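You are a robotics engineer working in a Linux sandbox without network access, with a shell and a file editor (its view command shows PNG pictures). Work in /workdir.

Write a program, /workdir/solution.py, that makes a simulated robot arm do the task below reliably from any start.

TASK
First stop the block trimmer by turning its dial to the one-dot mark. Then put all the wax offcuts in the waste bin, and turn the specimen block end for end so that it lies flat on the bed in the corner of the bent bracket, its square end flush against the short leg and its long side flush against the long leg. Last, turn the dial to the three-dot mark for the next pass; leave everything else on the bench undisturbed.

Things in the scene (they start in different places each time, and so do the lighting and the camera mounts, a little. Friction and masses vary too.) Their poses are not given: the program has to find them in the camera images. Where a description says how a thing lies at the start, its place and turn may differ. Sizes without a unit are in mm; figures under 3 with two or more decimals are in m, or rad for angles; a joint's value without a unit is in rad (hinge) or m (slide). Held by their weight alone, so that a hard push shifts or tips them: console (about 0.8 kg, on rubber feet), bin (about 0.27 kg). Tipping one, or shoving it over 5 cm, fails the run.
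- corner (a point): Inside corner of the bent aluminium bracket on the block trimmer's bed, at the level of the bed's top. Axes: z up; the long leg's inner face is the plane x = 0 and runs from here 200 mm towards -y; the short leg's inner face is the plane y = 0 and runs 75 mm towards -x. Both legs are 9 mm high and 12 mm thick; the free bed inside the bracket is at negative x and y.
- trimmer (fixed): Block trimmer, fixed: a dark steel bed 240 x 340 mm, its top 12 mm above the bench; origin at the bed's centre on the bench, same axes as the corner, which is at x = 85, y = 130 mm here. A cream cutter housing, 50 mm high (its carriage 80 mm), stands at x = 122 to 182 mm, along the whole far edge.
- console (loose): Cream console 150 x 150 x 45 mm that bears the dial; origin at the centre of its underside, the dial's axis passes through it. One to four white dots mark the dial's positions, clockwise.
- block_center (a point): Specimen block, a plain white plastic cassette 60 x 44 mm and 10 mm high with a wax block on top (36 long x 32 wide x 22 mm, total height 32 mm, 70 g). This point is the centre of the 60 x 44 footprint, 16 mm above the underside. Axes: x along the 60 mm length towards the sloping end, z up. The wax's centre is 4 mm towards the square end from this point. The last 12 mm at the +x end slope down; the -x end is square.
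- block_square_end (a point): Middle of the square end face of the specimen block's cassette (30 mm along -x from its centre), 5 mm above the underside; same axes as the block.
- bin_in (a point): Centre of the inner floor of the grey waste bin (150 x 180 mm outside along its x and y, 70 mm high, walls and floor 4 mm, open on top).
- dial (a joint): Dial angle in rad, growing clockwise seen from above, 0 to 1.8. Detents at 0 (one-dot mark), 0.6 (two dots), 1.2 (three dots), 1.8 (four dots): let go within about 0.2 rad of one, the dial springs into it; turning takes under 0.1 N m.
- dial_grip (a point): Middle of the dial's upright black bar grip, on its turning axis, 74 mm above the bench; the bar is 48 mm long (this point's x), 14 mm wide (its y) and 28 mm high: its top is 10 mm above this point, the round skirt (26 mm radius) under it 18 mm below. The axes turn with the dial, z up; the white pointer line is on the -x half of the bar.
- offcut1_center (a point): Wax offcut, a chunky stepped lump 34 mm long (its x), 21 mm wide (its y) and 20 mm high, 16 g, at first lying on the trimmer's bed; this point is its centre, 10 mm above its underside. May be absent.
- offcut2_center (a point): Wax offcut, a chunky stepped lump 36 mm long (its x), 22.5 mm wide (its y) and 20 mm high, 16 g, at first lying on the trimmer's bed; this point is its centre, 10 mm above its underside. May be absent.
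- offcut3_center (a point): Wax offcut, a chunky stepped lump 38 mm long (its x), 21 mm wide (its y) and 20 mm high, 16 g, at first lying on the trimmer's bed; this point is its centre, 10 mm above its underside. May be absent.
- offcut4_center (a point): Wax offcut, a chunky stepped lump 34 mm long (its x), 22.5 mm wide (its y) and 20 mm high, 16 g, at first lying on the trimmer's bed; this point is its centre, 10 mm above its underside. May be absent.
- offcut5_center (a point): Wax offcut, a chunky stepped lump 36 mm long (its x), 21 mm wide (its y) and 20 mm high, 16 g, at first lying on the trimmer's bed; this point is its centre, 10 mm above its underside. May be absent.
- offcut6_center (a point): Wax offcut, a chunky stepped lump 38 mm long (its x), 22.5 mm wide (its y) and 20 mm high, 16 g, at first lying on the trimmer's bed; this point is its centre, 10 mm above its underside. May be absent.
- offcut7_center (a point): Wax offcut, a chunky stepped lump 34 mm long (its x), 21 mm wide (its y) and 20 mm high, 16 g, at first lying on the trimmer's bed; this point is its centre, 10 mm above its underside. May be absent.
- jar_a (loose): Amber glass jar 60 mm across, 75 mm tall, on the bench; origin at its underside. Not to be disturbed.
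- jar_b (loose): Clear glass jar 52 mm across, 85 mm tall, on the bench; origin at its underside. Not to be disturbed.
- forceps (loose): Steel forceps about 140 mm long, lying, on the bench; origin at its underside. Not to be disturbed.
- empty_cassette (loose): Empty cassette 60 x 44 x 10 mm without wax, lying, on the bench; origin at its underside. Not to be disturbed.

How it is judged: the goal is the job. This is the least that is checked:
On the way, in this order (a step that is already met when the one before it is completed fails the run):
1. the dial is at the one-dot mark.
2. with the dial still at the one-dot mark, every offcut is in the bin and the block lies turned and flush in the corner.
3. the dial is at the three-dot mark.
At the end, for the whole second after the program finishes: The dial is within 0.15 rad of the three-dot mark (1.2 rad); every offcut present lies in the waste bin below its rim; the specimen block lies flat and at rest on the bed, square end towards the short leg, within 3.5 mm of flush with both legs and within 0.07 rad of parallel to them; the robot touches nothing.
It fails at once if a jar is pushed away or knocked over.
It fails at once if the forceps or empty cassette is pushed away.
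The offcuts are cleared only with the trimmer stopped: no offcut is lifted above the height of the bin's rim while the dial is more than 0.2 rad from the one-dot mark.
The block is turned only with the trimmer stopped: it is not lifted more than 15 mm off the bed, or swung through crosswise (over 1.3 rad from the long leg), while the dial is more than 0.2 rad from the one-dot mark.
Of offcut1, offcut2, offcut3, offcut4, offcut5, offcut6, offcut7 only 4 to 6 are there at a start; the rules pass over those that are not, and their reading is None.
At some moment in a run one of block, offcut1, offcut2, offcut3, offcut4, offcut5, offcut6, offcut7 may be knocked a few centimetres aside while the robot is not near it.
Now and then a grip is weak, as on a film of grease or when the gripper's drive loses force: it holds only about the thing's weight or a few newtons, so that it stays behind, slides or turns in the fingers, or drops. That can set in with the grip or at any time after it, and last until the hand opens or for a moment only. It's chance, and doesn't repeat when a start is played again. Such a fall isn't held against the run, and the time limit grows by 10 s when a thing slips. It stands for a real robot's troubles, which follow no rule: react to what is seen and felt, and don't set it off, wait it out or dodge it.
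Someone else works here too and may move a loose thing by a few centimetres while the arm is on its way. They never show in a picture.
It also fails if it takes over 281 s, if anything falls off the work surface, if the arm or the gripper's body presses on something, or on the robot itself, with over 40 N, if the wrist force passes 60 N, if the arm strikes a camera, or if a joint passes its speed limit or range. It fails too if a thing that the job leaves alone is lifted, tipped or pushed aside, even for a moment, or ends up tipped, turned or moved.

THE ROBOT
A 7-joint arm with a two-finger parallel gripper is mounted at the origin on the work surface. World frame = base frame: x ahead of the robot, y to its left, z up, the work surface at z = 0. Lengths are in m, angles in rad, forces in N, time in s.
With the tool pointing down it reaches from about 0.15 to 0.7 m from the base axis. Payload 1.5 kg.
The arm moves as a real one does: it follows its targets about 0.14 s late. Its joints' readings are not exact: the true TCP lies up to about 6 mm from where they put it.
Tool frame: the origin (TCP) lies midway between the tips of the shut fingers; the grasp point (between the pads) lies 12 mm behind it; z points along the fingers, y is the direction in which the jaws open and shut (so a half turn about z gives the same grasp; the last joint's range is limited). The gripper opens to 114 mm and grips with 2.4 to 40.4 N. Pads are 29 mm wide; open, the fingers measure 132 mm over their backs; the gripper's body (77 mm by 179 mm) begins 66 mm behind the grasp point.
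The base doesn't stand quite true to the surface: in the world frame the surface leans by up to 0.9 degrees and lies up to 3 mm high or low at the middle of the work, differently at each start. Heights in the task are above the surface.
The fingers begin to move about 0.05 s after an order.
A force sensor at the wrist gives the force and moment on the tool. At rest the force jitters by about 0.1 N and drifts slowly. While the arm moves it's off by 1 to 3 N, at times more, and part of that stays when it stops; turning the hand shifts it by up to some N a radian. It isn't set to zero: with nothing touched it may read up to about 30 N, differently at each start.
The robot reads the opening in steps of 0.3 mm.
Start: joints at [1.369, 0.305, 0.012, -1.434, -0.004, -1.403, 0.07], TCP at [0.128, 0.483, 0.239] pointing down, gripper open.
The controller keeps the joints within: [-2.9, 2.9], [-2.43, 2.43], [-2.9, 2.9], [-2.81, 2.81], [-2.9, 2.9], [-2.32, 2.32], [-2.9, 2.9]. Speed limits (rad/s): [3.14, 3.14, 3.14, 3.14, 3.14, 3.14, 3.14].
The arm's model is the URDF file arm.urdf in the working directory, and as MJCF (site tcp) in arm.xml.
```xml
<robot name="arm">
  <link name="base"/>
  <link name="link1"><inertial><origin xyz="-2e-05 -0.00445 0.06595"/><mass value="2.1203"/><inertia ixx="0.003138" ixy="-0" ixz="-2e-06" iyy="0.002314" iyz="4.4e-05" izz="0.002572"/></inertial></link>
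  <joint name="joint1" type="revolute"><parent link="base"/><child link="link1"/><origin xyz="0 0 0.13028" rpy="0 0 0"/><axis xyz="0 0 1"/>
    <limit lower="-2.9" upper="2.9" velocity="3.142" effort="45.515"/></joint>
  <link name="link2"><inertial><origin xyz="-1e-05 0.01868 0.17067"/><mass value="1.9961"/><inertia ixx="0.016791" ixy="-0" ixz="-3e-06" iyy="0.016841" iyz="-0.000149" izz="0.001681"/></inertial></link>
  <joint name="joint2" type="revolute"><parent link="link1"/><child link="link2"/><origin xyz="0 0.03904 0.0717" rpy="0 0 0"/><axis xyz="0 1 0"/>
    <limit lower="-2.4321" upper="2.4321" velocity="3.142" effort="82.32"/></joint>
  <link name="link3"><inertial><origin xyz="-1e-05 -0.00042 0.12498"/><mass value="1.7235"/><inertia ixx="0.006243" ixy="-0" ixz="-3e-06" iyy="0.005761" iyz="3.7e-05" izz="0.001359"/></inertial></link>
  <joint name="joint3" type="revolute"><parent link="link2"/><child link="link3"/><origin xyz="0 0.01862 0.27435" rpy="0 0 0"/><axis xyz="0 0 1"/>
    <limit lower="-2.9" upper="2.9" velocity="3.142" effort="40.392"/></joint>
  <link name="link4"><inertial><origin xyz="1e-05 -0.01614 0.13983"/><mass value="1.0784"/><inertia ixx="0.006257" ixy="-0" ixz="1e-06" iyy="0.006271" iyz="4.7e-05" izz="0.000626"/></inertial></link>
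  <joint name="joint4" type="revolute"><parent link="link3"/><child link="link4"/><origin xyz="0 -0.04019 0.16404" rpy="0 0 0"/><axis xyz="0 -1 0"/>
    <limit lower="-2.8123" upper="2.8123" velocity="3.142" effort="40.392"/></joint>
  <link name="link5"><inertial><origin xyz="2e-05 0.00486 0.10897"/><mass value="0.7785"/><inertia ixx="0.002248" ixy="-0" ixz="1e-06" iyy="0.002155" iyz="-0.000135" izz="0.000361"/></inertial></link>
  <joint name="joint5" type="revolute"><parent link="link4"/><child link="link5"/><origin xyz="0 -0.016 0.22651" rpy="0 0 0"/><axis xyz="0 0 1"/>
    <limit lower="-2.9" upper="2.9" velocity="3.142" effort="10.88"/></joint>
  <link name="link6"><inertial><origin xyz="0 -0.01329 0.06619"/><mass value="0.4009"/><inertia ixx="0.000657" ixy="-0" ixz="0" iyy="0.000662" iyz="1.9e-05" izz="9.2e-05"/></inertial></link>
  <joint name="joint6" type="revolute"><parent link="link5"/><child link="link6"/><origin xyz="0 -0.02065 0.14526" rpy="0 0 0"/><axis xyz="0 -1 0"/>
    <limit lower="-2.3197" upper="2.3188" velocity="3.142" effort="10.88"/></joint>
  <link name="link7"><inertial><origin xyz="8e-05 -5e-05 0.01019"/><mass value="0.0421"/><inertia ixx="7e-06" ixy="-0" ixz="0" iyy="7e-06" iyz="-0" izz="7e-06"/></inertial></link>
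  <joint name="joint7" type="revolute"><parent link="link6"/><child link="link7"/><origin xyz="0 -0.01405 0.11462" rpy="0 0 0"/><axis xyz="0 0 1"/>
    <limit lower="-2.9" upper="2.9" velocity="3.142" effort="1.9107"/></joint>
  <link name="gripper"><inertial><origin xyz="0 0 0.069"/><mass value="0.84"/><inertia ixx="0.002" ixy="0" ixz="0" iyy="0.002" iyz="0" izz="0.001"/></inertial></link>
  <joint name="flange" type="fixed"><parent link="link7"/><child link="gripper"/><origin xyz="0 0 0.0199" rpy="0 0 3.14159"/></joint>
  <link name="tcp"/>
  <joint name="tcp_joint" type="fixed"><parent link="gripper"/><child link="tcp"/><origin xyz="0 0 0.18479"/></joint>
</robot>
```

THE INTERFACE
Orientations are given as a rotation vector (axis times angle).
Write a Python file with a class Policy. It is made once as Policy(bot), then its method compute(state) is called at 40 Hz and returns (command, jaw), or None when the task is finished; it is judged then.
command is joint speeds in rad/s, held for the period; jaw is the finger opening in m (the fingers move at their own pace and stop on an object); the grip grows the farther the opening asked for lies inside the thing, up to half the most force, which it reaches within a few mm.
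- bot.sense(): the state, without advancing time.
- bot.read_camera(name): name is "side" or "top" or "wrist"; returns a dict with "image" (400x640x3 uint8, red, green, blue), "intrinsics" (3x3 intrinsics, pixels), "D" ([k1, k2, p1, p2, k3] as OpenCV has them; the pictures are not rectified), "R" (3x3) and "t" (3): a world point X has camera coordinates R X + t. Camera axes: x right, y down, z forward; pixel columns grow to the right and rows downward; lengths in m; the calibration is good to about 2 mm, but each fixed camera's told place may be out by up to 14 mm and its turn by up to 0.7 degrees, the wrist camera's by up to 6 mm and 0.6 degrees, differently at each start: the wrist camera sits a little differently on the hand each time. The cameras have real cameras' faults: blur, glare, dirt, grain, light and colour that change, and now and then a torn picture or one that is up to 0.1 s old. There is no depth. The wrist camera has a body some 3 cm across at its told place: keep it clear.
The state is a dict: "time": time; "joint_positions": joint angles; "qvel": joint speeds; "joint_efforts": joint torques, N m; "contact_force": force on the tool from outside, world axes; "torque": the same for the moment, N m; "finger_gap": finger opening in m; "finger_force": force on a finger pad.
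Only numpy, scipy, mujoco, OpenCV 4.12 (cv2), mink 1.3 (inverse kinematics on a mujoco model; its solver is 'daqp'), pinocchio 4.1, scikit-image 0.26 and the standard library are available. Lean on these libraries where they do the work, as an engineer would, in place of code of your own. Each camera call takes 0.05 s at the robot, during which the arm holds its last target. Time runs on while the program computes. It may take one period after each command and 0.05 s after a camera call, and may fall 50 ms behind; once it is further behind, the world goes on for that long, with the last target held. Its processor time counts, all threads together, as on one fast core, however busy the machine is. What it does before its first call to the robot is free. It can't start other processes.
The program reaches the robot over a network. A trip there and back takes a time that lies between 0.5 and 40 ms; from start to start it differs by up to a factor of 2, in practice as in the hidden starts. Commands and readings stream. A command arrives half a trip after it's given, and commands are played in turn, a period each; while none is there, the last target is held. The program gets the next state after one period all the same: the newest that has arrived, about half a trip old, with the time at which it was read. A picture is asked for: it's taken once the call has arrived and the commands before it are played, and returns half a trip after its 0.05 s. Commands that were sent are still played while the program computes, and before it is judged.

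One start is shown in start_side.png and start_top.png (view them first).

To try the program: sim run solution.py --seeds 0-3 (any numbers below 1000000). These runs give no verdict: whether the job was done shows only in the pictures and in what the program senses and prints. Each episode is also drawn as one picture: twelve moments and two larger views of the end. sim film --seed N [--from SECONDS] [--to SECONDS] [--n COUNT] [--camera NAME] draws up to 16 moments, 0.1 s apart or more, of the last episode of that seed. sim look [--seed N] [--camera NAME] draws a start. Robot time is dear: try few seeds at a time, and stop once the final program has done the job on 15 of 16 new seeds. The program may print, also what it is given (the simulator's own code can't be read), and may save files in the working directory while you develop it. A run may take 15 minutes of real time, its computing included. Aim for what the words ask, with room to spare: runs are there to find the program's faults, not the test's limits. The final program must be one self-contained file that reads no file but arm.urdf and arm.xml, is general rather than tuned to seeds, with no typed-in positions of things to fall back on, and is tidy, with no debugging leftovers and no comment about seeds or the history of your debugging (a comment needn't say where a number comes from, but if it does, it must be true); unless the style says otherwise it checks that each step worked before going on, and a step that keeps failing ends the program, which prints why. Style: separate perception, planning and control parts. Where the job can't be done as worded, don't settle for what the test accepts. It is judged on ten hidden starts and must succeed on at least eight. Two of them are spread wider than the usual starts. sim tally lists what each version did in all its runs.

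View /workdir/start_side.png

View /workdir/start_top.png

```bash
cd /workdir; ls -la; cat arm.xml; sim --help; nproc; python -V
```

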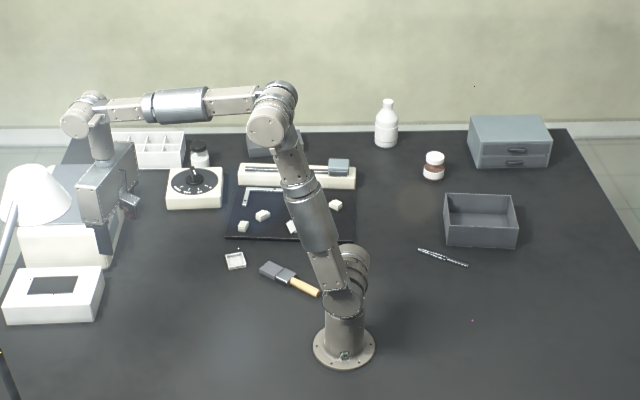

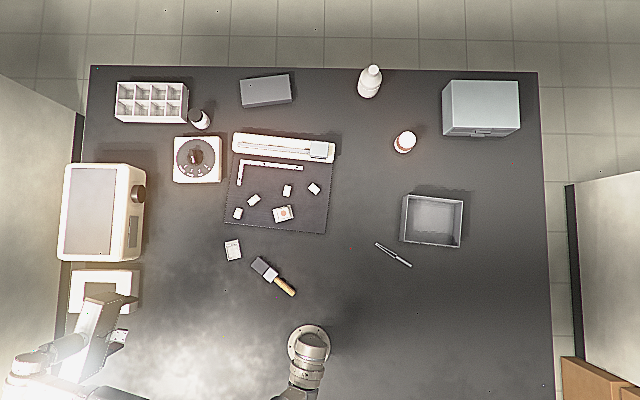

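```text
total 680
drwxr-xr-x  3 agent agent   4096 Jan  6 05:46 .
drwxr-xr-x 23 root  root    4096 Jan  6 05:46 ..
-rw-r--r--  1 agent agent   3461 Jan  1  1970 arm.urdf
-rw-r--r--  1 agent agent   2403 Jan  1  1970 arm.xml
drwxr-xr-x  2 agent agent   4096 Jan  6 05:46 pics
-rw-r--r--  1 agent agent 247590 Jan  1  1970 start_side.png
-rw-r--r--  1 agent agent 423384 Jan  1  1970 start_top.png
<mujoco model="arm">
  <compiler angle="radian" eulerseq="XYZ"/>
  <worldbody>
    <body name="link1" pos="0 0 0.13028" euler="0 0 0">
      <joint name="joint1" axis="0 0 1" range="-2.9 2.9" armature="0.22"/>
      <inertial pos="-2e-05 -0.00445 0.06595" mass="2.1203" fullinertia="0.003138 0.002314 0.002572 -0 -2e-06 4.4e-05"/>
      <body name="link2" pos="0 0.03904 0.0717" euler="0 0 0">
        <joint name="joint2" axis="0 1 0" range="-2.4321 2.4321" armature="0.391"/>
        <inertial pos="-1e-05 0.01868 0.17067" mass="1.9961" fullinertia="0.016791 0.016841 0.001681 -0 -3e-06 -0.000149"/>
        <body name="link3" pos="0 0.01862 0.27435" euler="0 0 0">
          <joint name="joint3" axis="0 0 1" range="-2.9 2.9" armature="0.102"/>
          <inertial pos="-1e-05 -0.00042 0.12498" mass="1.7235" fullinertia="0.006243 0.005761 0.001359 -0 -3e-06 3.7e-05"/>
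          <body name="link4" pos="0 -0.04019 0.16404" euler="0 0 0">
            <joint name="joint4" axis="0 -1 0" range="-2.8123 2.8123" armature="0.101"/>
            <inertial pos="1e-05 -0.01614 0.13983" mass="1.0784" fullinertia="0.006257 0.006271 0.000626 -0 1e-06 4.7e-05"/>
            <body name="link5" pos="0 -0.016 0.22651" euler="0 0 0">
              <joint name="joint5" axis="0 0 1" range="-2.9 2.9" armature="0.0219"/>
              <inertial pos="2e-05 0.00486 0.10897" mass="0.7785" fullinertia="0.002248 0.002155 0.000361 -0 1e-06 -0.000135"/>
              <body name="link6" pos="0 -0.02065 0.14526" euler="0 0 0">
                <joint name="joint6" axis="0 -1 0" range="-2.3197 2.3188" armature="0.0215"/>
                <inertial pos="0 -0.01329 0.06619" mass="0.4009" fullinertia="0.000657 0.000662 9.2e-05 -0 0 1.9e-05"/>
                <body name="link7" pos="0 -0.01405 0.11462" euler="0 0 0">
                  <joint name="joint7" axis="0 0 1" range="-2.9 2.9" armature="0.00223"/>
                  <inertial pos="8e-05 -5e-05 0.01019" mass="0.0421" fullinertia="7e-06 7e-06 7e-06 -0 0 -0"/>
                  <body name="gripper" pos="0 0 0.0199" euler="0 0 3.14159">
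                    <inertial pos="0 0 0.069" mass="0.84" diaginertia="0.002 0.002 0.001"/>
                    <site name="tcp" pos="0 0 0.18479"/>
                  </body>
                </body>
              </body>
            </body>
          </body>
        </body>
      </body>
    </body>
  </worldbody>
</mujoco>usage: sim [-h] {run,look,film,tally} ...

positional arguments:
  {run,look,film,tally}

options:
  -h, --help            show this help message and exit
4
Python 3.13.15
```

```bash
cd /workdir; sim run --help; sim look --help; sim film --help; sim tally; for s in 1 2 3 4 5 6; do sim look --seed $s --camera top; done; ls pics
```

```text
usage: sim run [-h] [--seeds SEEDS] [--film] program

positional arguments:
  program

options:
  -h, --help     show this help message and exit
  --seeds SEEDS
  --film
usage: sim look [-h] [--seed SEED] [--camera CAMERA]

options:
  -h, --help       show this help message and exit
  --seed SEED
  --camera CAMERA
usage: sim film [-h] [--seed SEED] [--from START] [--to STOP] [--n N]
                [--camera CAMERA]

options:
  -h, --help       show this help message and exit
  --seed SEED
  --from START
  --to STOP
  --n N
  --camera CAMERA
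no runs yet
picture: /workdir/pics/look_1.png
picture: /workdir/pics/look_2.png
picture: /workdir/pics/look_3.png
picture: /workdir/pics/look_4.png
picture: /workdir/pics/look_5.png
picture: /workdir/pics/look_6.png
look_1.png
look_2.png
look_3.png
look_4.png
look_5.png
look_6.png
```

```bash
cd /workdir; for s in 7 8 9 10 11 12; do sim look --seed $s --camera top; done; python -c "
import cv2,numpy as np
ims=[cv2.imread(f'pics/look_{i}.png') for i in range(1,13)]
print(ims[0].shape)
for k in range(2):
  cv2.imwrite(f'pics/m{k}.png',np.vstack([np.hstack(ims[k*6+i:k*6+i+2]) for i in (0,2,4)]))
"
```

View /workdir/pics/m0.png

View /workdir/pics/m1.png

```text
picture: /workdir/pics/look_7.png
picture: /workdir/pics/look_8.png
picture: /workdir/pics/look_9.png
picture: /workdir/pics/look_10.png
picture: /workdir/pics/look_11.png
picture: /workdir/pics/look_12.png
(400, 640, 3)
```

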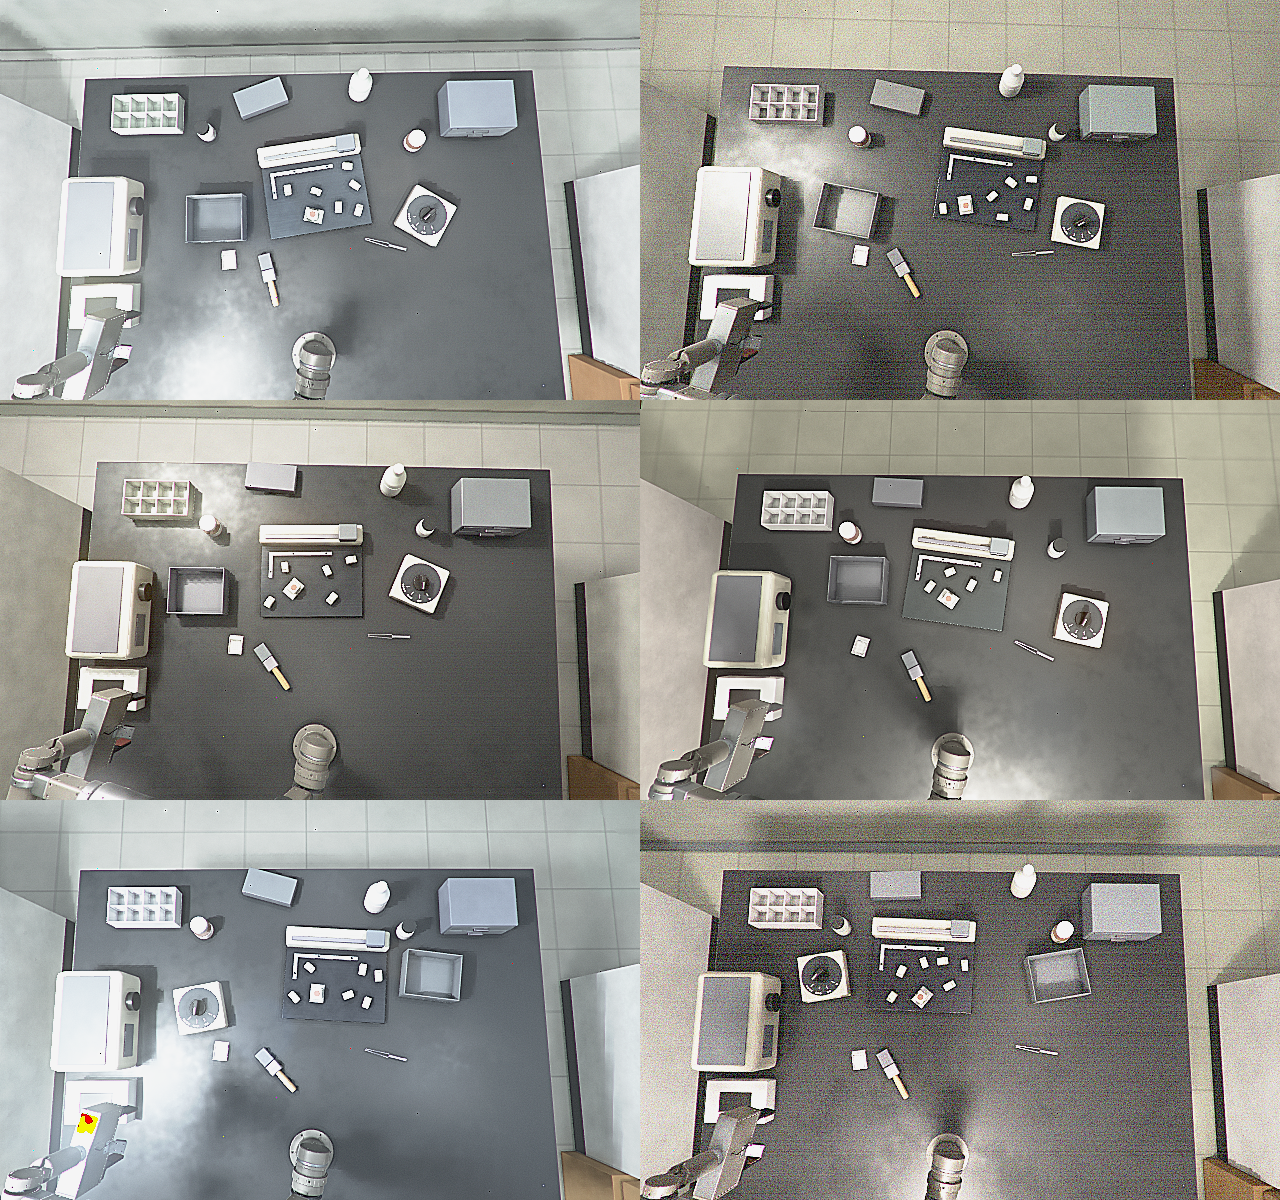

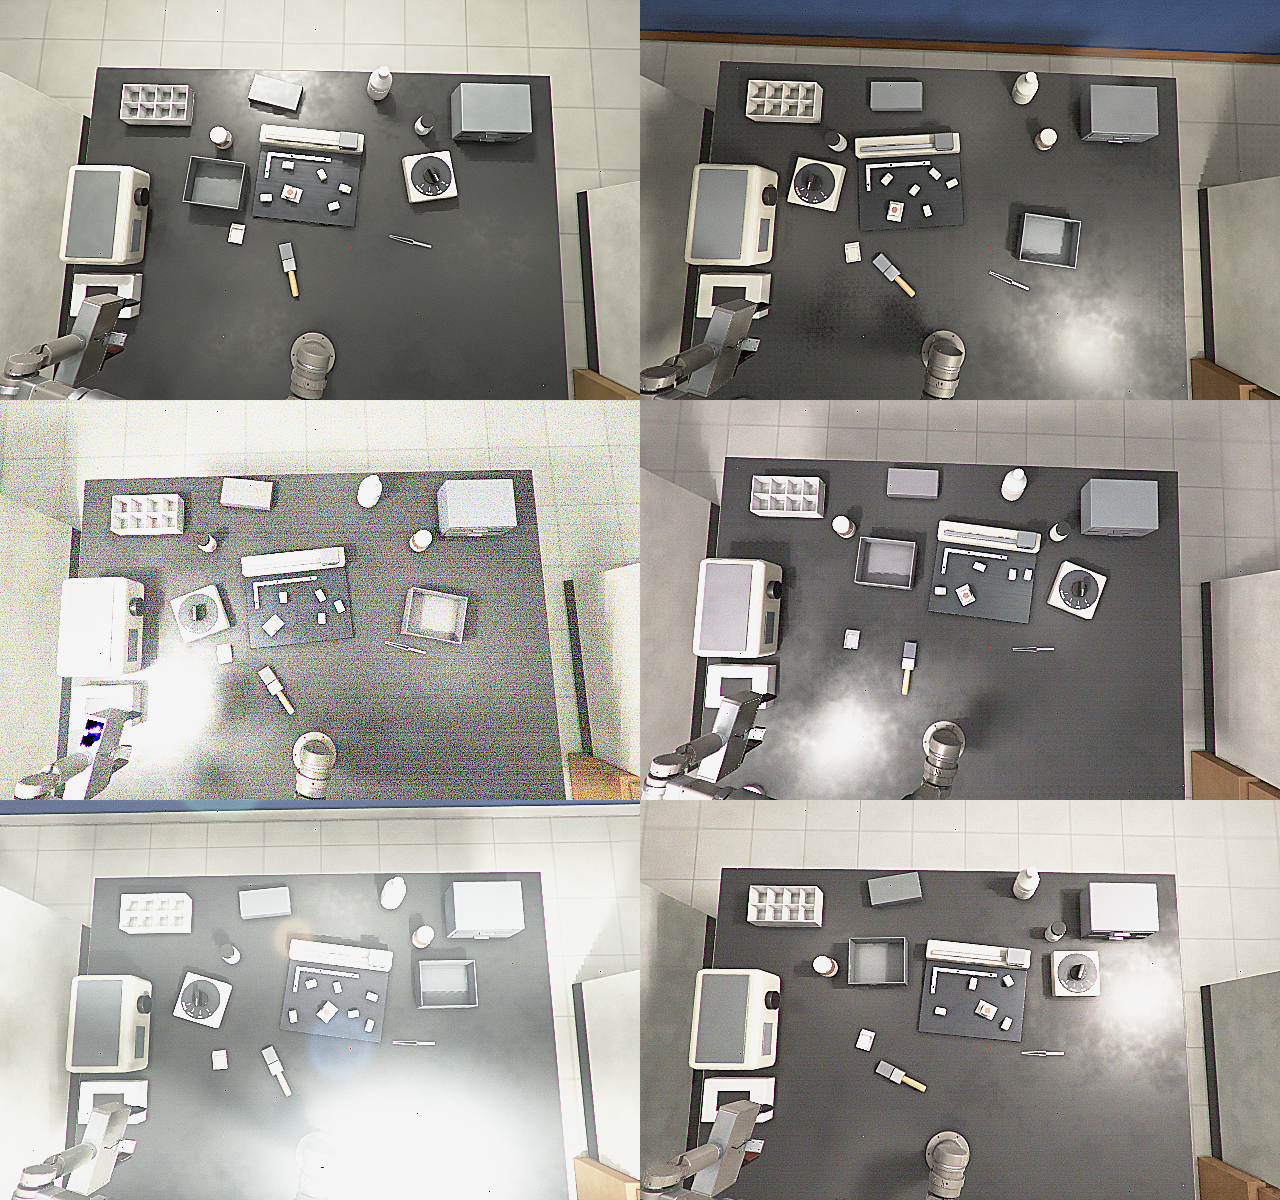

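```bash
cd /workdir; mkdir -p dev data; cat > dev/p0.py <<'E'
import numpy as np, mujoco, pickle
np.set_printoptions(precision=4,suppress=True)
class Policy:
    def __init__(s,bot):
        s.bot=bot; s.m=mujoco.MjModel.from_xml_path('arm.xml'); s.d=mujoco.MjData(s.m)
    def compute(s,st):
        print(st)
        s.d.qpos[:]=st['joint_positions']; mujoco.mj_kinematics(s.m,s.d)
        p=s.d.site_xpos[0]; R=s.d.site_xmat[0].reshape(3,3); print(p,R)
        for n in ('top','side','wrist'):
            c=s.bot.read_camera(n); print(n,{k:v for k,v in c.items() if k!='image'})
            C=-c['R'].T@c['t']; print('C',C)
        print('in tool',R.T@(C-p), R.T@c['R'].T)
        return None
E
sim run dev/p0.py --seeds 1; sim look --seed 1 --camera wrist
```

View /workdir/pics/look_1.png

```text
seed 1: ran (1.49 s)
  peaks (forces smoothed over 0.04 s; joint_speed as a share of its limit): {'wrist_N': 0.3, 'joint_speed': 0.0}
  printed:
    {'time': 0.0, 'joint_positions': array([ 1.3709,  0.3049,  0.0145, -1.4388,  0.001 , -1.4   ,  0.0701]), 'qvel': array([-0.0061, -0.0009, -0.0012,  0.002 , -0.0015,  0.0003,  0.0004]), 'joint_efforts': array([ -0.3402, -19.8442,  -0.6822,   8.3333,  -0.32  ,  -0.0147,
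             0.0454]), 'contact_force': array([  2.0241, -13.0934,  -5.9146]), 'torque': array([-0.1486,  0.0269, -0.1375]), 'finger_force': 0.0, 'finger_gap': 0.114204}
    [0.1246 0.4832 0.2365] [[ 0.2535  0.9673 -0.0056]
     [ 0.9673 -0.2535 -0.0011]
     [-0.0025 -0.0052 -1.    ]]
    top {'intrinsics': array([[366.73,   0.  , 320.78],
           [  0.  , 366.79, 191.74],
           [  0.  ,   0.  ,   1.  ]]), 'D': array([-0.0328,  0.0366, -0.0002,  0.    , -0.0126]), 'R': array([[-0.0199, -0.9998, -0.0075],
           [-0.9929,  0.0206, -0.1169],
           [ 0.117 ,  0.0051, -0.9931]]), 't': array([-0.0048,  0.5104,  1.1735])}
    C [ 0.3694 -0.0213  1.2251]
    side {'intrinsics': array([[760.6,   0. , 347.9],
           [  0. , 760.6, 188.9],
           [  0. ,   0. ,   1. ]]), 'D': array([0.0874, 0.    , 0.    , 0.    , 0.    ]), 'R': array([[-0.0964, -0.9952, -0.0163],
           [-0.5725,  0.0689, -0.817 ],
           [ 0.8142, -0.0695, -0.5764]]), 't': array([0.0154, 0.3424, 1.7135])}
    C [-1.1977  0.1108  1.2676]
    wrist {'intrinsics': array([[351.7778,   0.    , 317.0556],
           [  0.    , 351.7778, 199.6111],
           [  0.    ,   0.    ,   1.    ]]), 'D': array([0.043, 0.   , 0.   , 0.   , 0.   ]), 'R': array([[ 0.967 , -0.2547, -0.0054],
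           [-0.2417, -0.924 ,  0.2962],
           [-0.0805, -0.2852, -0.9551]]), 't': array([0.0022, 0.4404, 0.5569])}
    C [0.1492 0.5662 0.4014]
    in tool [ 0.0861  0.0018 -0.1652] [[-0.0012 -0.9558 -0.2939]
     [ 1.     -0.0011 -0.0006]
     [ 0.0003 -0.2939  0.9558]]
1 run
picture: /workdir/pics/look_13.png
```

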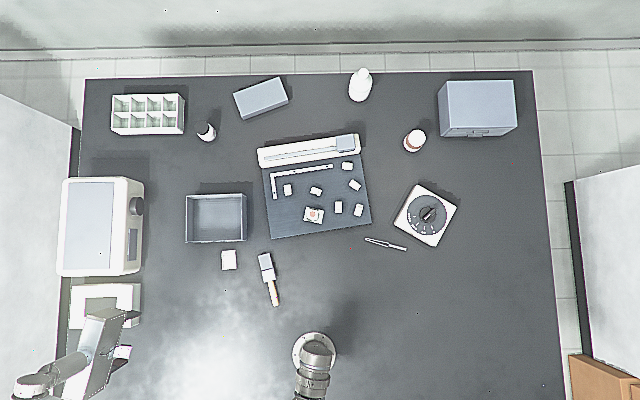

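View /workdir/pics/look_13.png

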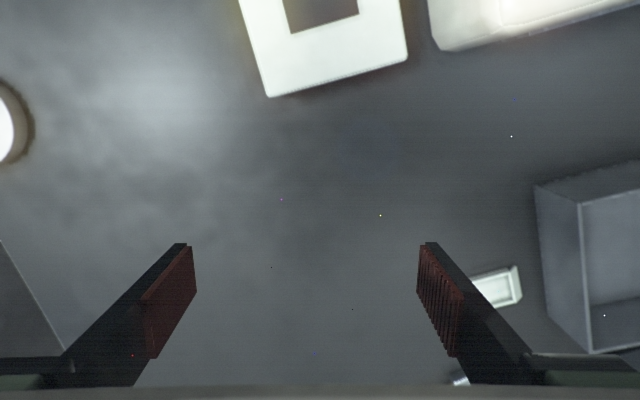

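```bash
cd /workdir; cat > dev/p1.py <<'E'
import numpy as np, mujoco, pickle, mink, time, os
from scipy.spatial.transform import Rotation as Rot
np.set_printoptions(precision=4,suppress=True)
DT=0.025
def down(yaw):
    c,s=np.cos(yaw),np.sin(yaw)
    return np.array([[c,s,0],[s,-c,0],[0,0,-1.]])
class Policy:
    def __init__(s,bot):
        s.bot=bot; s.m=mujoco.MjModel.from_xml_path('arm.xml'); s.d=mujoco.MjData(s.m)
        s.cfg=mink.Configuration(s.m)
        s.task=mink.FrameTask('tcp','site',1.0,0.3,lm_damping=1e-3)
        s.post=mink.PostureTask(s.m,cost=np.array([0,0,0.1,0,0,0,0])+1e-4); 
        s.g=None; s.jaw=0.114; s.log=[]; s.views=[]
    def fk(s,q):
        s.d.qpos[:]=q; mujoco.mj_kinematics(s.m,s.d)
        return s.d.site_xpos[0].copy(), s.d.site_xmat[0].reshape(3,3).copy()
    def ik(s,p,yaw,q):
        s.cfg.update(q); s.task.set_target(mink.SE3.from_rotation_and_translation(mink.SO3.from_matrix(down(yaw)),p))
        t=q.copy(); t[2]=0.9*t[2]; s.post.set_target(t)
        for i in range(2):
            s.cfg.integrate_inplace(mink.solve_ik(s.cfg,[s.task,s.post],DT,'daqp',1e-8),DT)
        return s.cfg.q.copy()
    def move(s,p,yaw,v=0.3):
        p=np.array(p,float); T=max(np.linalg.norm(p-s.p)/v*1.5,abs(yaw-s.yaw)/1.2*1.5,0.4); n=int(T/DT)
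        p0,y0=s.p,s.yaw
        for i in range(1,n+1):
            u=i/n; u=u*u*(3-2*u)
            q=s.ik(p0+(p-p0)*u,y0+(yaw-y0)*u,s.q)
            v=np.clip((q-s.q)/DT,-2,2); s.q=s.q+v*DT
            yield v
        s.p,s.yaw=p,yaw
    def wait(s,T):
        for i in range(int(T/DT)): yield np.zeros(7)
    def snap(s,name,tag):
        c=s.bot.read_camera(name); st=s.bot.sense(); c['q']=st['joint_positions']; c['gap']=st['finger_gap']; c['tag']=tag; c['name']=name
        p,R=s.fk(c['q']); c['p']=p; c['Rt']=R; s.views.append(c)
        if name=='wrist': print(tag,'%.2f'%st['time'],p-s.p,(c['q']-s.q),R.T@(-c['R'].T@c['t']-p),Rot.from_matrix(R.T@c['R'].T).as_rotvec(),st['contact_force'])
    def run(s):
        s.q=s.st['joint_positions'].copy(); s.p,R=s.fk(s.q); s.yaw=np.arctan2(R[1,0],R[0,0])
        for i in range(3):
            s.snap('top','top'); yield np.zeros(7)
        s.snap('side','side'); s.snap('wrist','start')
        for tag,p,yaw in [('L',(0.45,0.30,0.22),0),('C',(0.48,0.0,0.2),0),('C2',(0.5,0.0,0.14),1.57),('C3',(0.5,0.0,0.14),0),('R',(0.45,-0.33,0.22),0)]:
            yield from s.move(p,yaw); yield from s.wait(0.5)
            s.snap('wrist',tag); yield np.zeros(7); s.snap('wrist',tag)
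            if tag=='C3':
                s.jaw=0.05; yield from s.wait(1.0); s.snap('wrist','C3j'); s.jaw=0.114
        k=len([f for f in os.listdir('data') if f.startswith('a')])
        pickle.dump((s.views,s.log),open('data/a%d.pkl'%int(s.views[0]['intrinsics'][0,0]*100),'wb'))
        print('id',int(s.views[0]['intrinsics'][0,0]*100))
    def compute(s,st):
        s.st=st
        if s.g is None: s.g=s.run()
        v=next(s.g,None)
        if v is not None: s.log.append((st,s.q.copy(),s.jaw))
        return None if v is None else (v,s.jaw)
E
sim run dev/p1.py --seeds 1,9,11 || sim run dev/p1.py --seeds 9-11; ls data
```

```text
seed 1: ran (14.99 s)
  peaks (forces smoothed over 0.04 s; joint_speed as a share of its limit): {'wrist_N': 1.06, 'joint_speed': 0.39}
  printed:
    start 0.40 [0.     0.0001 0.    ] [ 0.     -0.      0.      0.     -0.      0.0002 -0.    ] [ 0.0861  0.0017 -0.1651] [-0.2339 -0.235   1.5591] [  2.2364 -12.5668  -5.8575]
    L 2.81 [ 0.0017 -0.001   0.0021] [ 0.0017 -0.0001 -0.0029  0.0048 -0.0042 -0.0029 -0.0003] [ 0.0859  0.0015 -0.1651] [-0.2338 -0.2352  1.559 ] [ -0.7717 -12.4368  -5.8975]
    L 2.90 [ 0.0021 -0.0015  0.0021] [ 0.0006 -0.0001 -0.0028  0.0049 -0.0043 -0.0029 -0.0002] [ 0.0859  0.0016 -0.1652] [-0.2341 -0.2345  1.5587] [ -0.987  -12.4706  -6.0059]
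    C 4.96 [ 0.0014 -0.0033  0.0022] [-0.0036 -0.0003 -0.001   0.0052 -0.004  -0.0027 -0.0019] [ 0.0861  0.0023 -0.1652] [-0.2348 -0.2338  1.5594] [ -0.9168 -12.8812  -5.9699]
    C 5.05 [ 0.0014 -0.0026  0.0021] [-0.0016 -0.0001 -0.001   0.0052 -0.0045 -0.0027 -0.0014] [ 0.0861  0.0024 -0.1652] [-0.2341 -0.2347  1.5598] [ -0.7059 -12.828   -5.7366]
    C2 7.56 [ 0.0014 -0.0036  0.002 ] [-0.0021 -0.     -0.0027  0.005  -0.0044 -0.0029 -0.0008] [ 0.0861  0.0018 -0.1652] [-0.234  -0.2347  1.5592] [  2.0343 -12.5112  -5.717 ]
    C2 7.65 [ 0.0014 -0.0036  0.002 ] [-0.0022 -0.     -0.0027  0.005  -0.0044 -0.0029 -0.0008] [ 0.0861  0.0018 -0.1652] [-0.234  -0.2347  1.5592] [  2.1291 -12.5011  -5.7274]
    C3 10.17 [ 0.0014 -0.0037  0.002 ] [-0.0022 -0.     -0.0027  0.005  -0.0046 -0.0029  0.0013] [ 0.0861  0.0019 -0.1652] [-0.234  -0.2348  1.5595] [ -0.8796 -12.5899  -5.4442]
    C3 10.26 [ 0.0014 -0.0037  0.002 ] [-0.0022 -0.     -0.0027  0.005  -0.0046 -0.0029  0.0007] [ 0.0861  0.0019 -0.1651] [-0.234  -0.2348  1.5595] [ -0.6974 -12.6416  -5.6933]
    C3j 11.32 [ 0.0014 -0.0037  0.002 ] [-0.0022 -0.     -0.0027  0.005  -0.0046 -0.0029 -0.0005] [ 0.0861  0.0018 -0.1652] [-0.234  -0.2347  1.5593] [ -0.4078 -12.7489  -5.7652]
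    R 13.59 [-0.0023 -0.0043  0.0021] [-0.003  -0.0001 -0.0036  0.0047 -0.0046 -0.003  -0.0017] [ 0.0861  0.0018 -0.1651] [-0.234  -0.2348  1.5592] [ -0.4233 -12.6939  -5.7666]
    R 13.68 [-0.0022 -0.0043  0.0021] [-0.003  -0.0001 -0.0035  0.0048 -0.0046 -0.003  -0.0017] [ 0.086   0.0019 -0.1651] [-0.2342 -0.2348  1.5593] [ -0.2949 -12.4929  -5.827 ]
    id 36673
seed 9: ran (15.03 s)
  peaks (forces smoothed over 0.04 s; joint_speed as a share of its limit): {'wrist_N': 1.52, 'joint_speed': 0.39}
  printed:
    start 0.41 [-0.0001 -0.     -0.    ] [ 0.0001  0.      0.     -0.     -0.     -0.     -0.    ] [ 0.0861  0.0017 -0.1651] [-0.2338 -0.2349  1.5591] [ -7.261   -5.1063 -10.2922]
    L 2.83 [ 0.0027 -0.0026  0.0021] [-0.0013 -0.0001 -0.0033  0.0048 -0.0046 -0.003   0.0007] [ 0.0861  0.002  -0.1652] [-0.234  -0.2347  1.5596] [ -8.9163  -5.5849 -10.5133]
    L 2.92 [ 0.0026 -0.0024  0.0021] [-0.001  -0.0001 -0.003   0.0048 -0.0046 -0.003   0.0007] [ 0.0861  0.002  -0.1651] [-0.234  -0.2347  1.5596] [ -8.6574  -5.2299 -10.4198]
    C 4.98 [ 0.0012 -0.0035  0.0022] [-0.0028 -0.0003 -0.0017  0.0051 -0.0045 -0.0032  0.0014] [ 0.086   0.0026 -0.1653] [-0.2347 -0.2339  1.5598] [ -8.6447  -6.0818 -10.2677]
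    C 5.08 [ 0.0012 -0.0026  0.0021] [-0.0011 -0.0001 -0.0017  0.0051 -0.0045 -0.0031  0.0013] [ 0.0861  0.0023 -0.1652] [-0.2338 -0.2347  1.56  ] [ -8.9302  -5.5947 -10.4066]
    C2 7.59 [ 0.0014 -0.0043  0.0019] [-0.0035 -0.     -0.0027  0.0049 -0.0046 -0.003  -0.0007] [ 0.0861  0.0018 -0.1651] [-0.234  -0.2347  1.5592] [ -7.3011  -4.6662 -10.6693]
    C2 7.68 [ 0.0013 -0.0043  0.0019] [-0.0033 -0.     -0.0027  0.0049 -0.0046 -0.003  -0.0007] [ 0.086   0.0019 -0.1651] [-0.234  -0.2347  1.5593] [ -7.3116  -4.5921 -10.5975]
    C3 10.20 [ 0.0014 -0.0036  0.0019] [-0.002  -0.     -0.0027  0.0049 -0.0046 -0.003   0.0018] [ 0.0861  0.0019 -0.1651] [-0.234  -0.2348  1.5596] [ -8.8403  -5.8338 -10.1442]
    C3 10.30 [ 0.0014 -0.0036  0.0019] [-0.002  -0.     -0.0027  0.0049 -0.0046 -0.003   0.0013] [ 0.0861  0.0019 -0.1651] [-0.234  -0.2348  1.5596] [ -8.7627  -5.8849 -10.239 ]
    C3j 11.37 [ 0.0014 -0.0036  0.0019] [-0.002  -0.     -0.0027  0.0049 -0.0046 -0.003   0.0001] [ 0.0861  0.0018 -0.1651] [-0.234  -0.2347  1.5593] [ -8.81    -5.7996 -10.2709]
    R 13.63 [-0.0021 -0.0039  0.0021] [-0.0022 -0.0001 -0.0034  0.0046 -0.0048 -0.0031 -0.0013] [ 0.0861  0.0018 -0.1651] [-0.234  -0.2348  1.5592] [ -8.9375  -6.0004 -10.8184]
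    R 13.72 [-0.002  -0.004   0.0021] [-0.0022 -0.0001 -0.0034  0.0047 -0.0048 -0.0031 -0.001 ] [ 0.086   0.0018 -0.1651] [-0.2342 -0.2347  1.559 ] [ -8.8495  -6.0607 -10.9475]
    id 36673
seed 11: ran (14.99 s)
  peaks (forces smoothed over 0.04 s; joint_speed as a share of its limit): {'wrist_N': 1.43, 'joint_speed': 0.39}
  printed:
    start 0.40 [ 0.0007 -0.0002  0.    ] [-0.0013 -0.     -0.      0.0001 -0.0002 -0.0002  0.    ] [ 0.0861  0.0019 -0.1651] [-0.2342 -0.2346  1.5593] [-10.362    6.449   -7.7711]
    L 2.81 [ 0.0014 -0.0024  0.0004] [ 0.001  -0.0001 -0.0036 -0.     -0.0049 -0.0002  0.0019] [ 0.0861  0.0019 -0.1652] [-0.234  -0.2347  1.5593] [-11.3469   7.4361  -7.8481]
    L 2.90 [ 0.0014 -0.0024  0.0004] [ 0.001  -0.0001 -0.0036  0.0001 -0.0049 -0.0002  0.0019] [ 0.0861  0.0019 -0.1652] [-0.234  -0.2347  1.5593] [-11.3449   7.4895  -7.6596]
    C 4.97 [ 0.0001 -0.0025  0.0005] [ 0.0002 -0.0003 -0.0023  0.0003 -0.0049 -0.0002 -0.0003] [ 0.0861  0.0018 -0.1652] [-0.2338 -0.2346  1.5591] [-10.9913   7.6165  -8.0687]
    C 5.06 [ 0.0001 -0.0026  0.0004] [ 0.0002 -0.0001 -0.0026  0.0003 -0.0049 -0.0002 -0.0002] [ 0.0861  0.0018 -0.1652] [-0.2339 -0.2346  1.559 ] [-11.2553   7.5697  -7.9381]
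    C2 7.58 [ 0.     -0.0023  0.0003] [ 0.0009 -0.     -0.0027  0.0002 -0.0049 -0.0002  0.0006] [ 0.0861  0.0018 -0.1651] [-0.2341 -0.2347  1.5591] [-10.4874   6.5118  -7.828 ]
    C2 7.67 [ 0.     -0.0024  0.0003] [ 0.0008 -0.     -0.0027  0.0001 -0.005  -0.0002  0.0006] [ 0.0861  0.0018 -0.1651] [-0.234  -0.2347  1.5592] [-10.3717   6.5375  -7.7929]
    C3 10.18 [ 0.     -0.0026  0.0003] [ 0.0007 -0.     -0.0031  0.0001 -0.005  -0.0001  0.0029] [ 0.0861  0.0019 -0.1651] [-0.234  -0.2348  1.5596] [-11.5484   7.894   -7.4079]
    C3 10.27 [ 0.     -0.0026  0.0003] [ 0.0007 -0.     -0.0031  0.0001 -0.005  -0.0001  0.0024] [ 0.0861  0.0019 -0.1651] [-0.234  -0.2348  1.5595] [-11.2821   7.8388  -7.3625]
    C3j 11.33 [ 0.     -0.0026  0.0003] [ 0.0007 -0.     -0.0031  0.0001 -0.005  -0.0001  0.0011] [ 0.0861  0.0018 -0.1651] [-0.234  -0.2347  1.5593] [-11.3014   7.8201  -7.6185]
    R 13.59 [-0.0018 -0.0021  0.0003] [ 0.0004 -0.0001 -0.0028 -0.0002 -0.0051 -0.0002 -0.0002] [ 0.0861  0.0018 -0.1651] [-0.234  -0.2348  1.5592] [-11.6463   7.6298  -8.0617]
    R 13.68 [-0.0017 -0.0021  0.0003] [ 0.0004 -0.     -0.0028 -0.0001 -0.005  -0.0002 -0.0002] [ 0.086   0.0019 -0.1651] [-0.2341 -0.2348  1.5593] [-11.55     7.6225  -8.2703]
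    id 36673
seed 1 drawn, picture: /workdir/pics/film_4_1.png
seed 9 drawn, picture: /workdir/pics/film_4_9.png
seed 11 drawn, picture: /workdir/pics/film_4_11.png
3 run
a36673.pkl
```

```bash
cd /workdir; mv data/a36673.pkl data/a11.pkl; cat > dev/show.py <<'E'
import pickle,sys,cv2,numpy as np
v,l=pickle.load(open(sys.argv[1],'rb'))
seen={}
for c in v: seen[c['tag']]=c['image'][...,::-1]
ims=[seen[t] for t in ('L','C','C2','C3','C3j','R')]
cv2.imwrite('pics/v.png',np.vstack([np.hstack(ims[i:i+2]) for i in (0,2,4)]))
E
python dev/show.py data/a11.pkl
```

View /workdir/pics/v.png

View /workdir/pics/film_4_1.png

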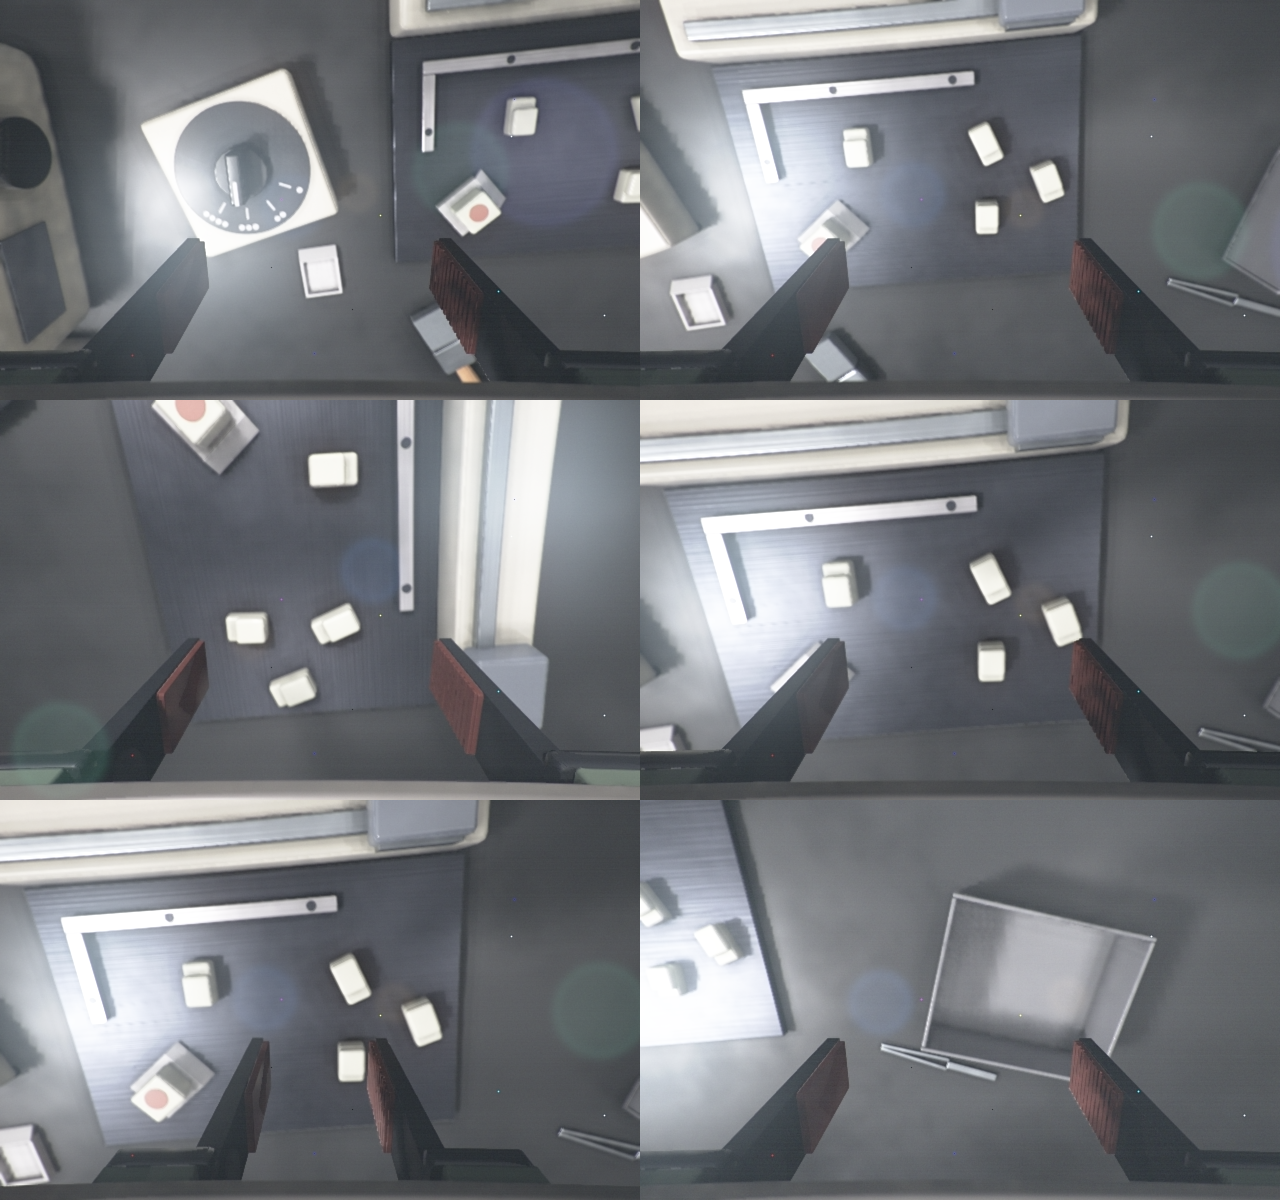

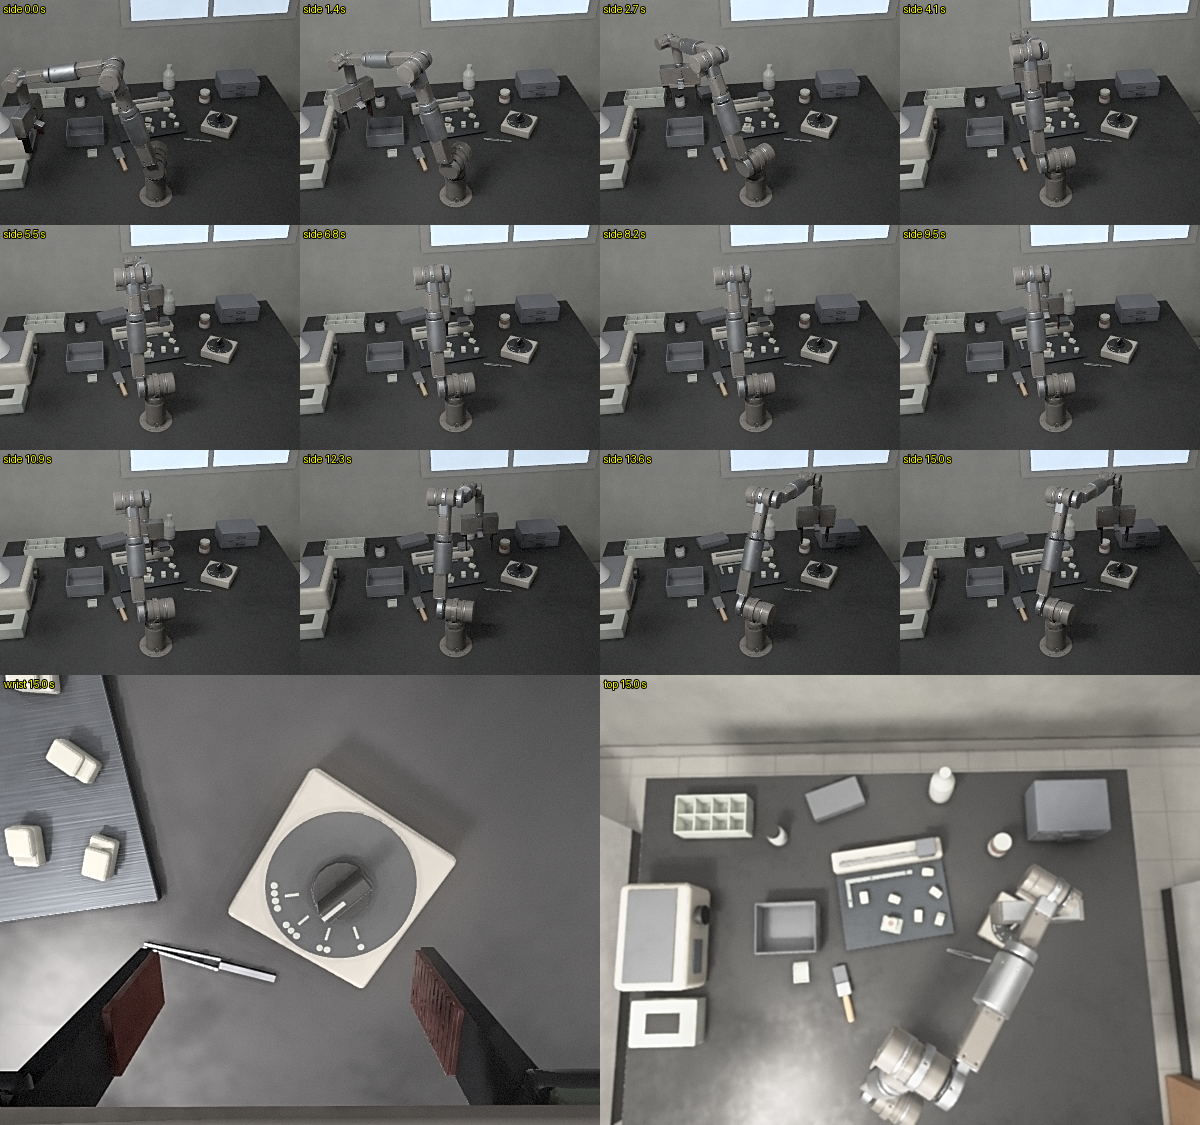

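```bash
cd /workdir; cat > dev/ortho.py <<'E'
import pickle,sys,cv2,numpy as np
v,l=pickle.load(open('data/a11.pkl','rb'))
S={c['tag']:c for c in v}
def ortho(c,cx,cy,z,half,res):
    n=int(2*half/res); a=(np.arange(n)-n/2)*res
    X,Y=np.meshgrid(cx-a,cy-a,indexing='ij'); P=np.stack([X,Y,X*0+z],-1).reshape(-1,3)
    uv=cv2.projectPoints(P,cv2.Rodrigues(c['R'])[0],c['t'],c['intrinsics'],c['D'])[0].reshape(n,n,2).astype('f4')
    return cv2.remap(c['image'],uv[...,0],uv[...,1],cv2.INTER_CUBIC)[...,::-1]
def bp(c,u,v,z):
    x=cv2.undistortPoints(np.array([[[u,v]]],float),c['intrinsics'],c['D'])[0,0]; d=c['R'].T@[*x,1]; C=-c['R'].T@c['t']; return C+d*(z-C[2])/d[2]
a=bp(S['L'],241,166,.045); b=bp(S['C3j'],170,280,.03); o=bp(S['C3j'],380,220,.03); n=bp(S['R'],400,185,.07)
print(a,b,o,n)
cv2.imwrite('pics/v.png',np.vstack([np.hstack([ortho(S['L'],*a,.12,.0004),ortho(S['C3j'],*b,.06,.0002)]),np.hstack([ortho(S['C3'],*o,.09,.0003),ortho(S['R'],*n,.15,.0005)])]))
t=[s for s,q,j in l]
for s,q,j in l[370:440:2]: print('%.2f %.3f %.4f %.1f'%(s['time'],j,s['finger_gap'],s['finger_force']))
E
python dev/ortho.py
```

View /workdir/pics/v.png

```text
[0.46941751 0.37012691 0.045     ] [0.42959887 0.1231236  0.03      ] [ 0.4842686  -0.05853831  0.03      ] [ 0.44981783 -0.41379243  0.07      ]
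9.98 0.114 0.1139 0.0
10.03 0.114 0.1139 0.0
10.08 0.114 0.1139 0.0
10.13 0.114 0.1139 0.0
10.32 0.050 0.1139 0.0
10.38 0.050 0.1139 0.0
10.43 0.050 0.1108 0.0
10.47 0.050 0.1062 0.0
10.53 0.050 0.1007 0.0
10.57 0.050 0.0952 0.0
10.62 0.050 0.0896 0.0
10.68 0.050 0.0841 0.0
10.72 0.050 0.0783 0.0
10.78 0.050 0.0728 0.0
10.82 0.050 0.0672 0.0
10.88 0.050 0.0614 0.0
10.93 0.050 0.0559 0.0
10.97 0.050 0.0519 0.0
11.03 0.050 0.0507 0.0
11.07 0.050 0.0503 0.0
11.12 0.050 0.0500 0.0
11.18 0.050 0.0500 0.0
11.22 0.050 0.0500 0.0
11.28 0.050 0.0500 0.0
11.39 0.114 0.0500 0.0
11.44 0.114 0.0500 0.0
11.49 0.114 0.0531 0.0
11.54 0.114 0.0577 0.0
11.59 0.114 0.0632 0.0
11.64 0.114 0.0688 0.0
11.69 0.114 0.0743 0.0
11.74 0.114 0.0798 0.0
11.79 0.114 0.0857 0.0
11.84 0.114 0.0912 0.0
11.89 0.114 0.0970 0.0
```

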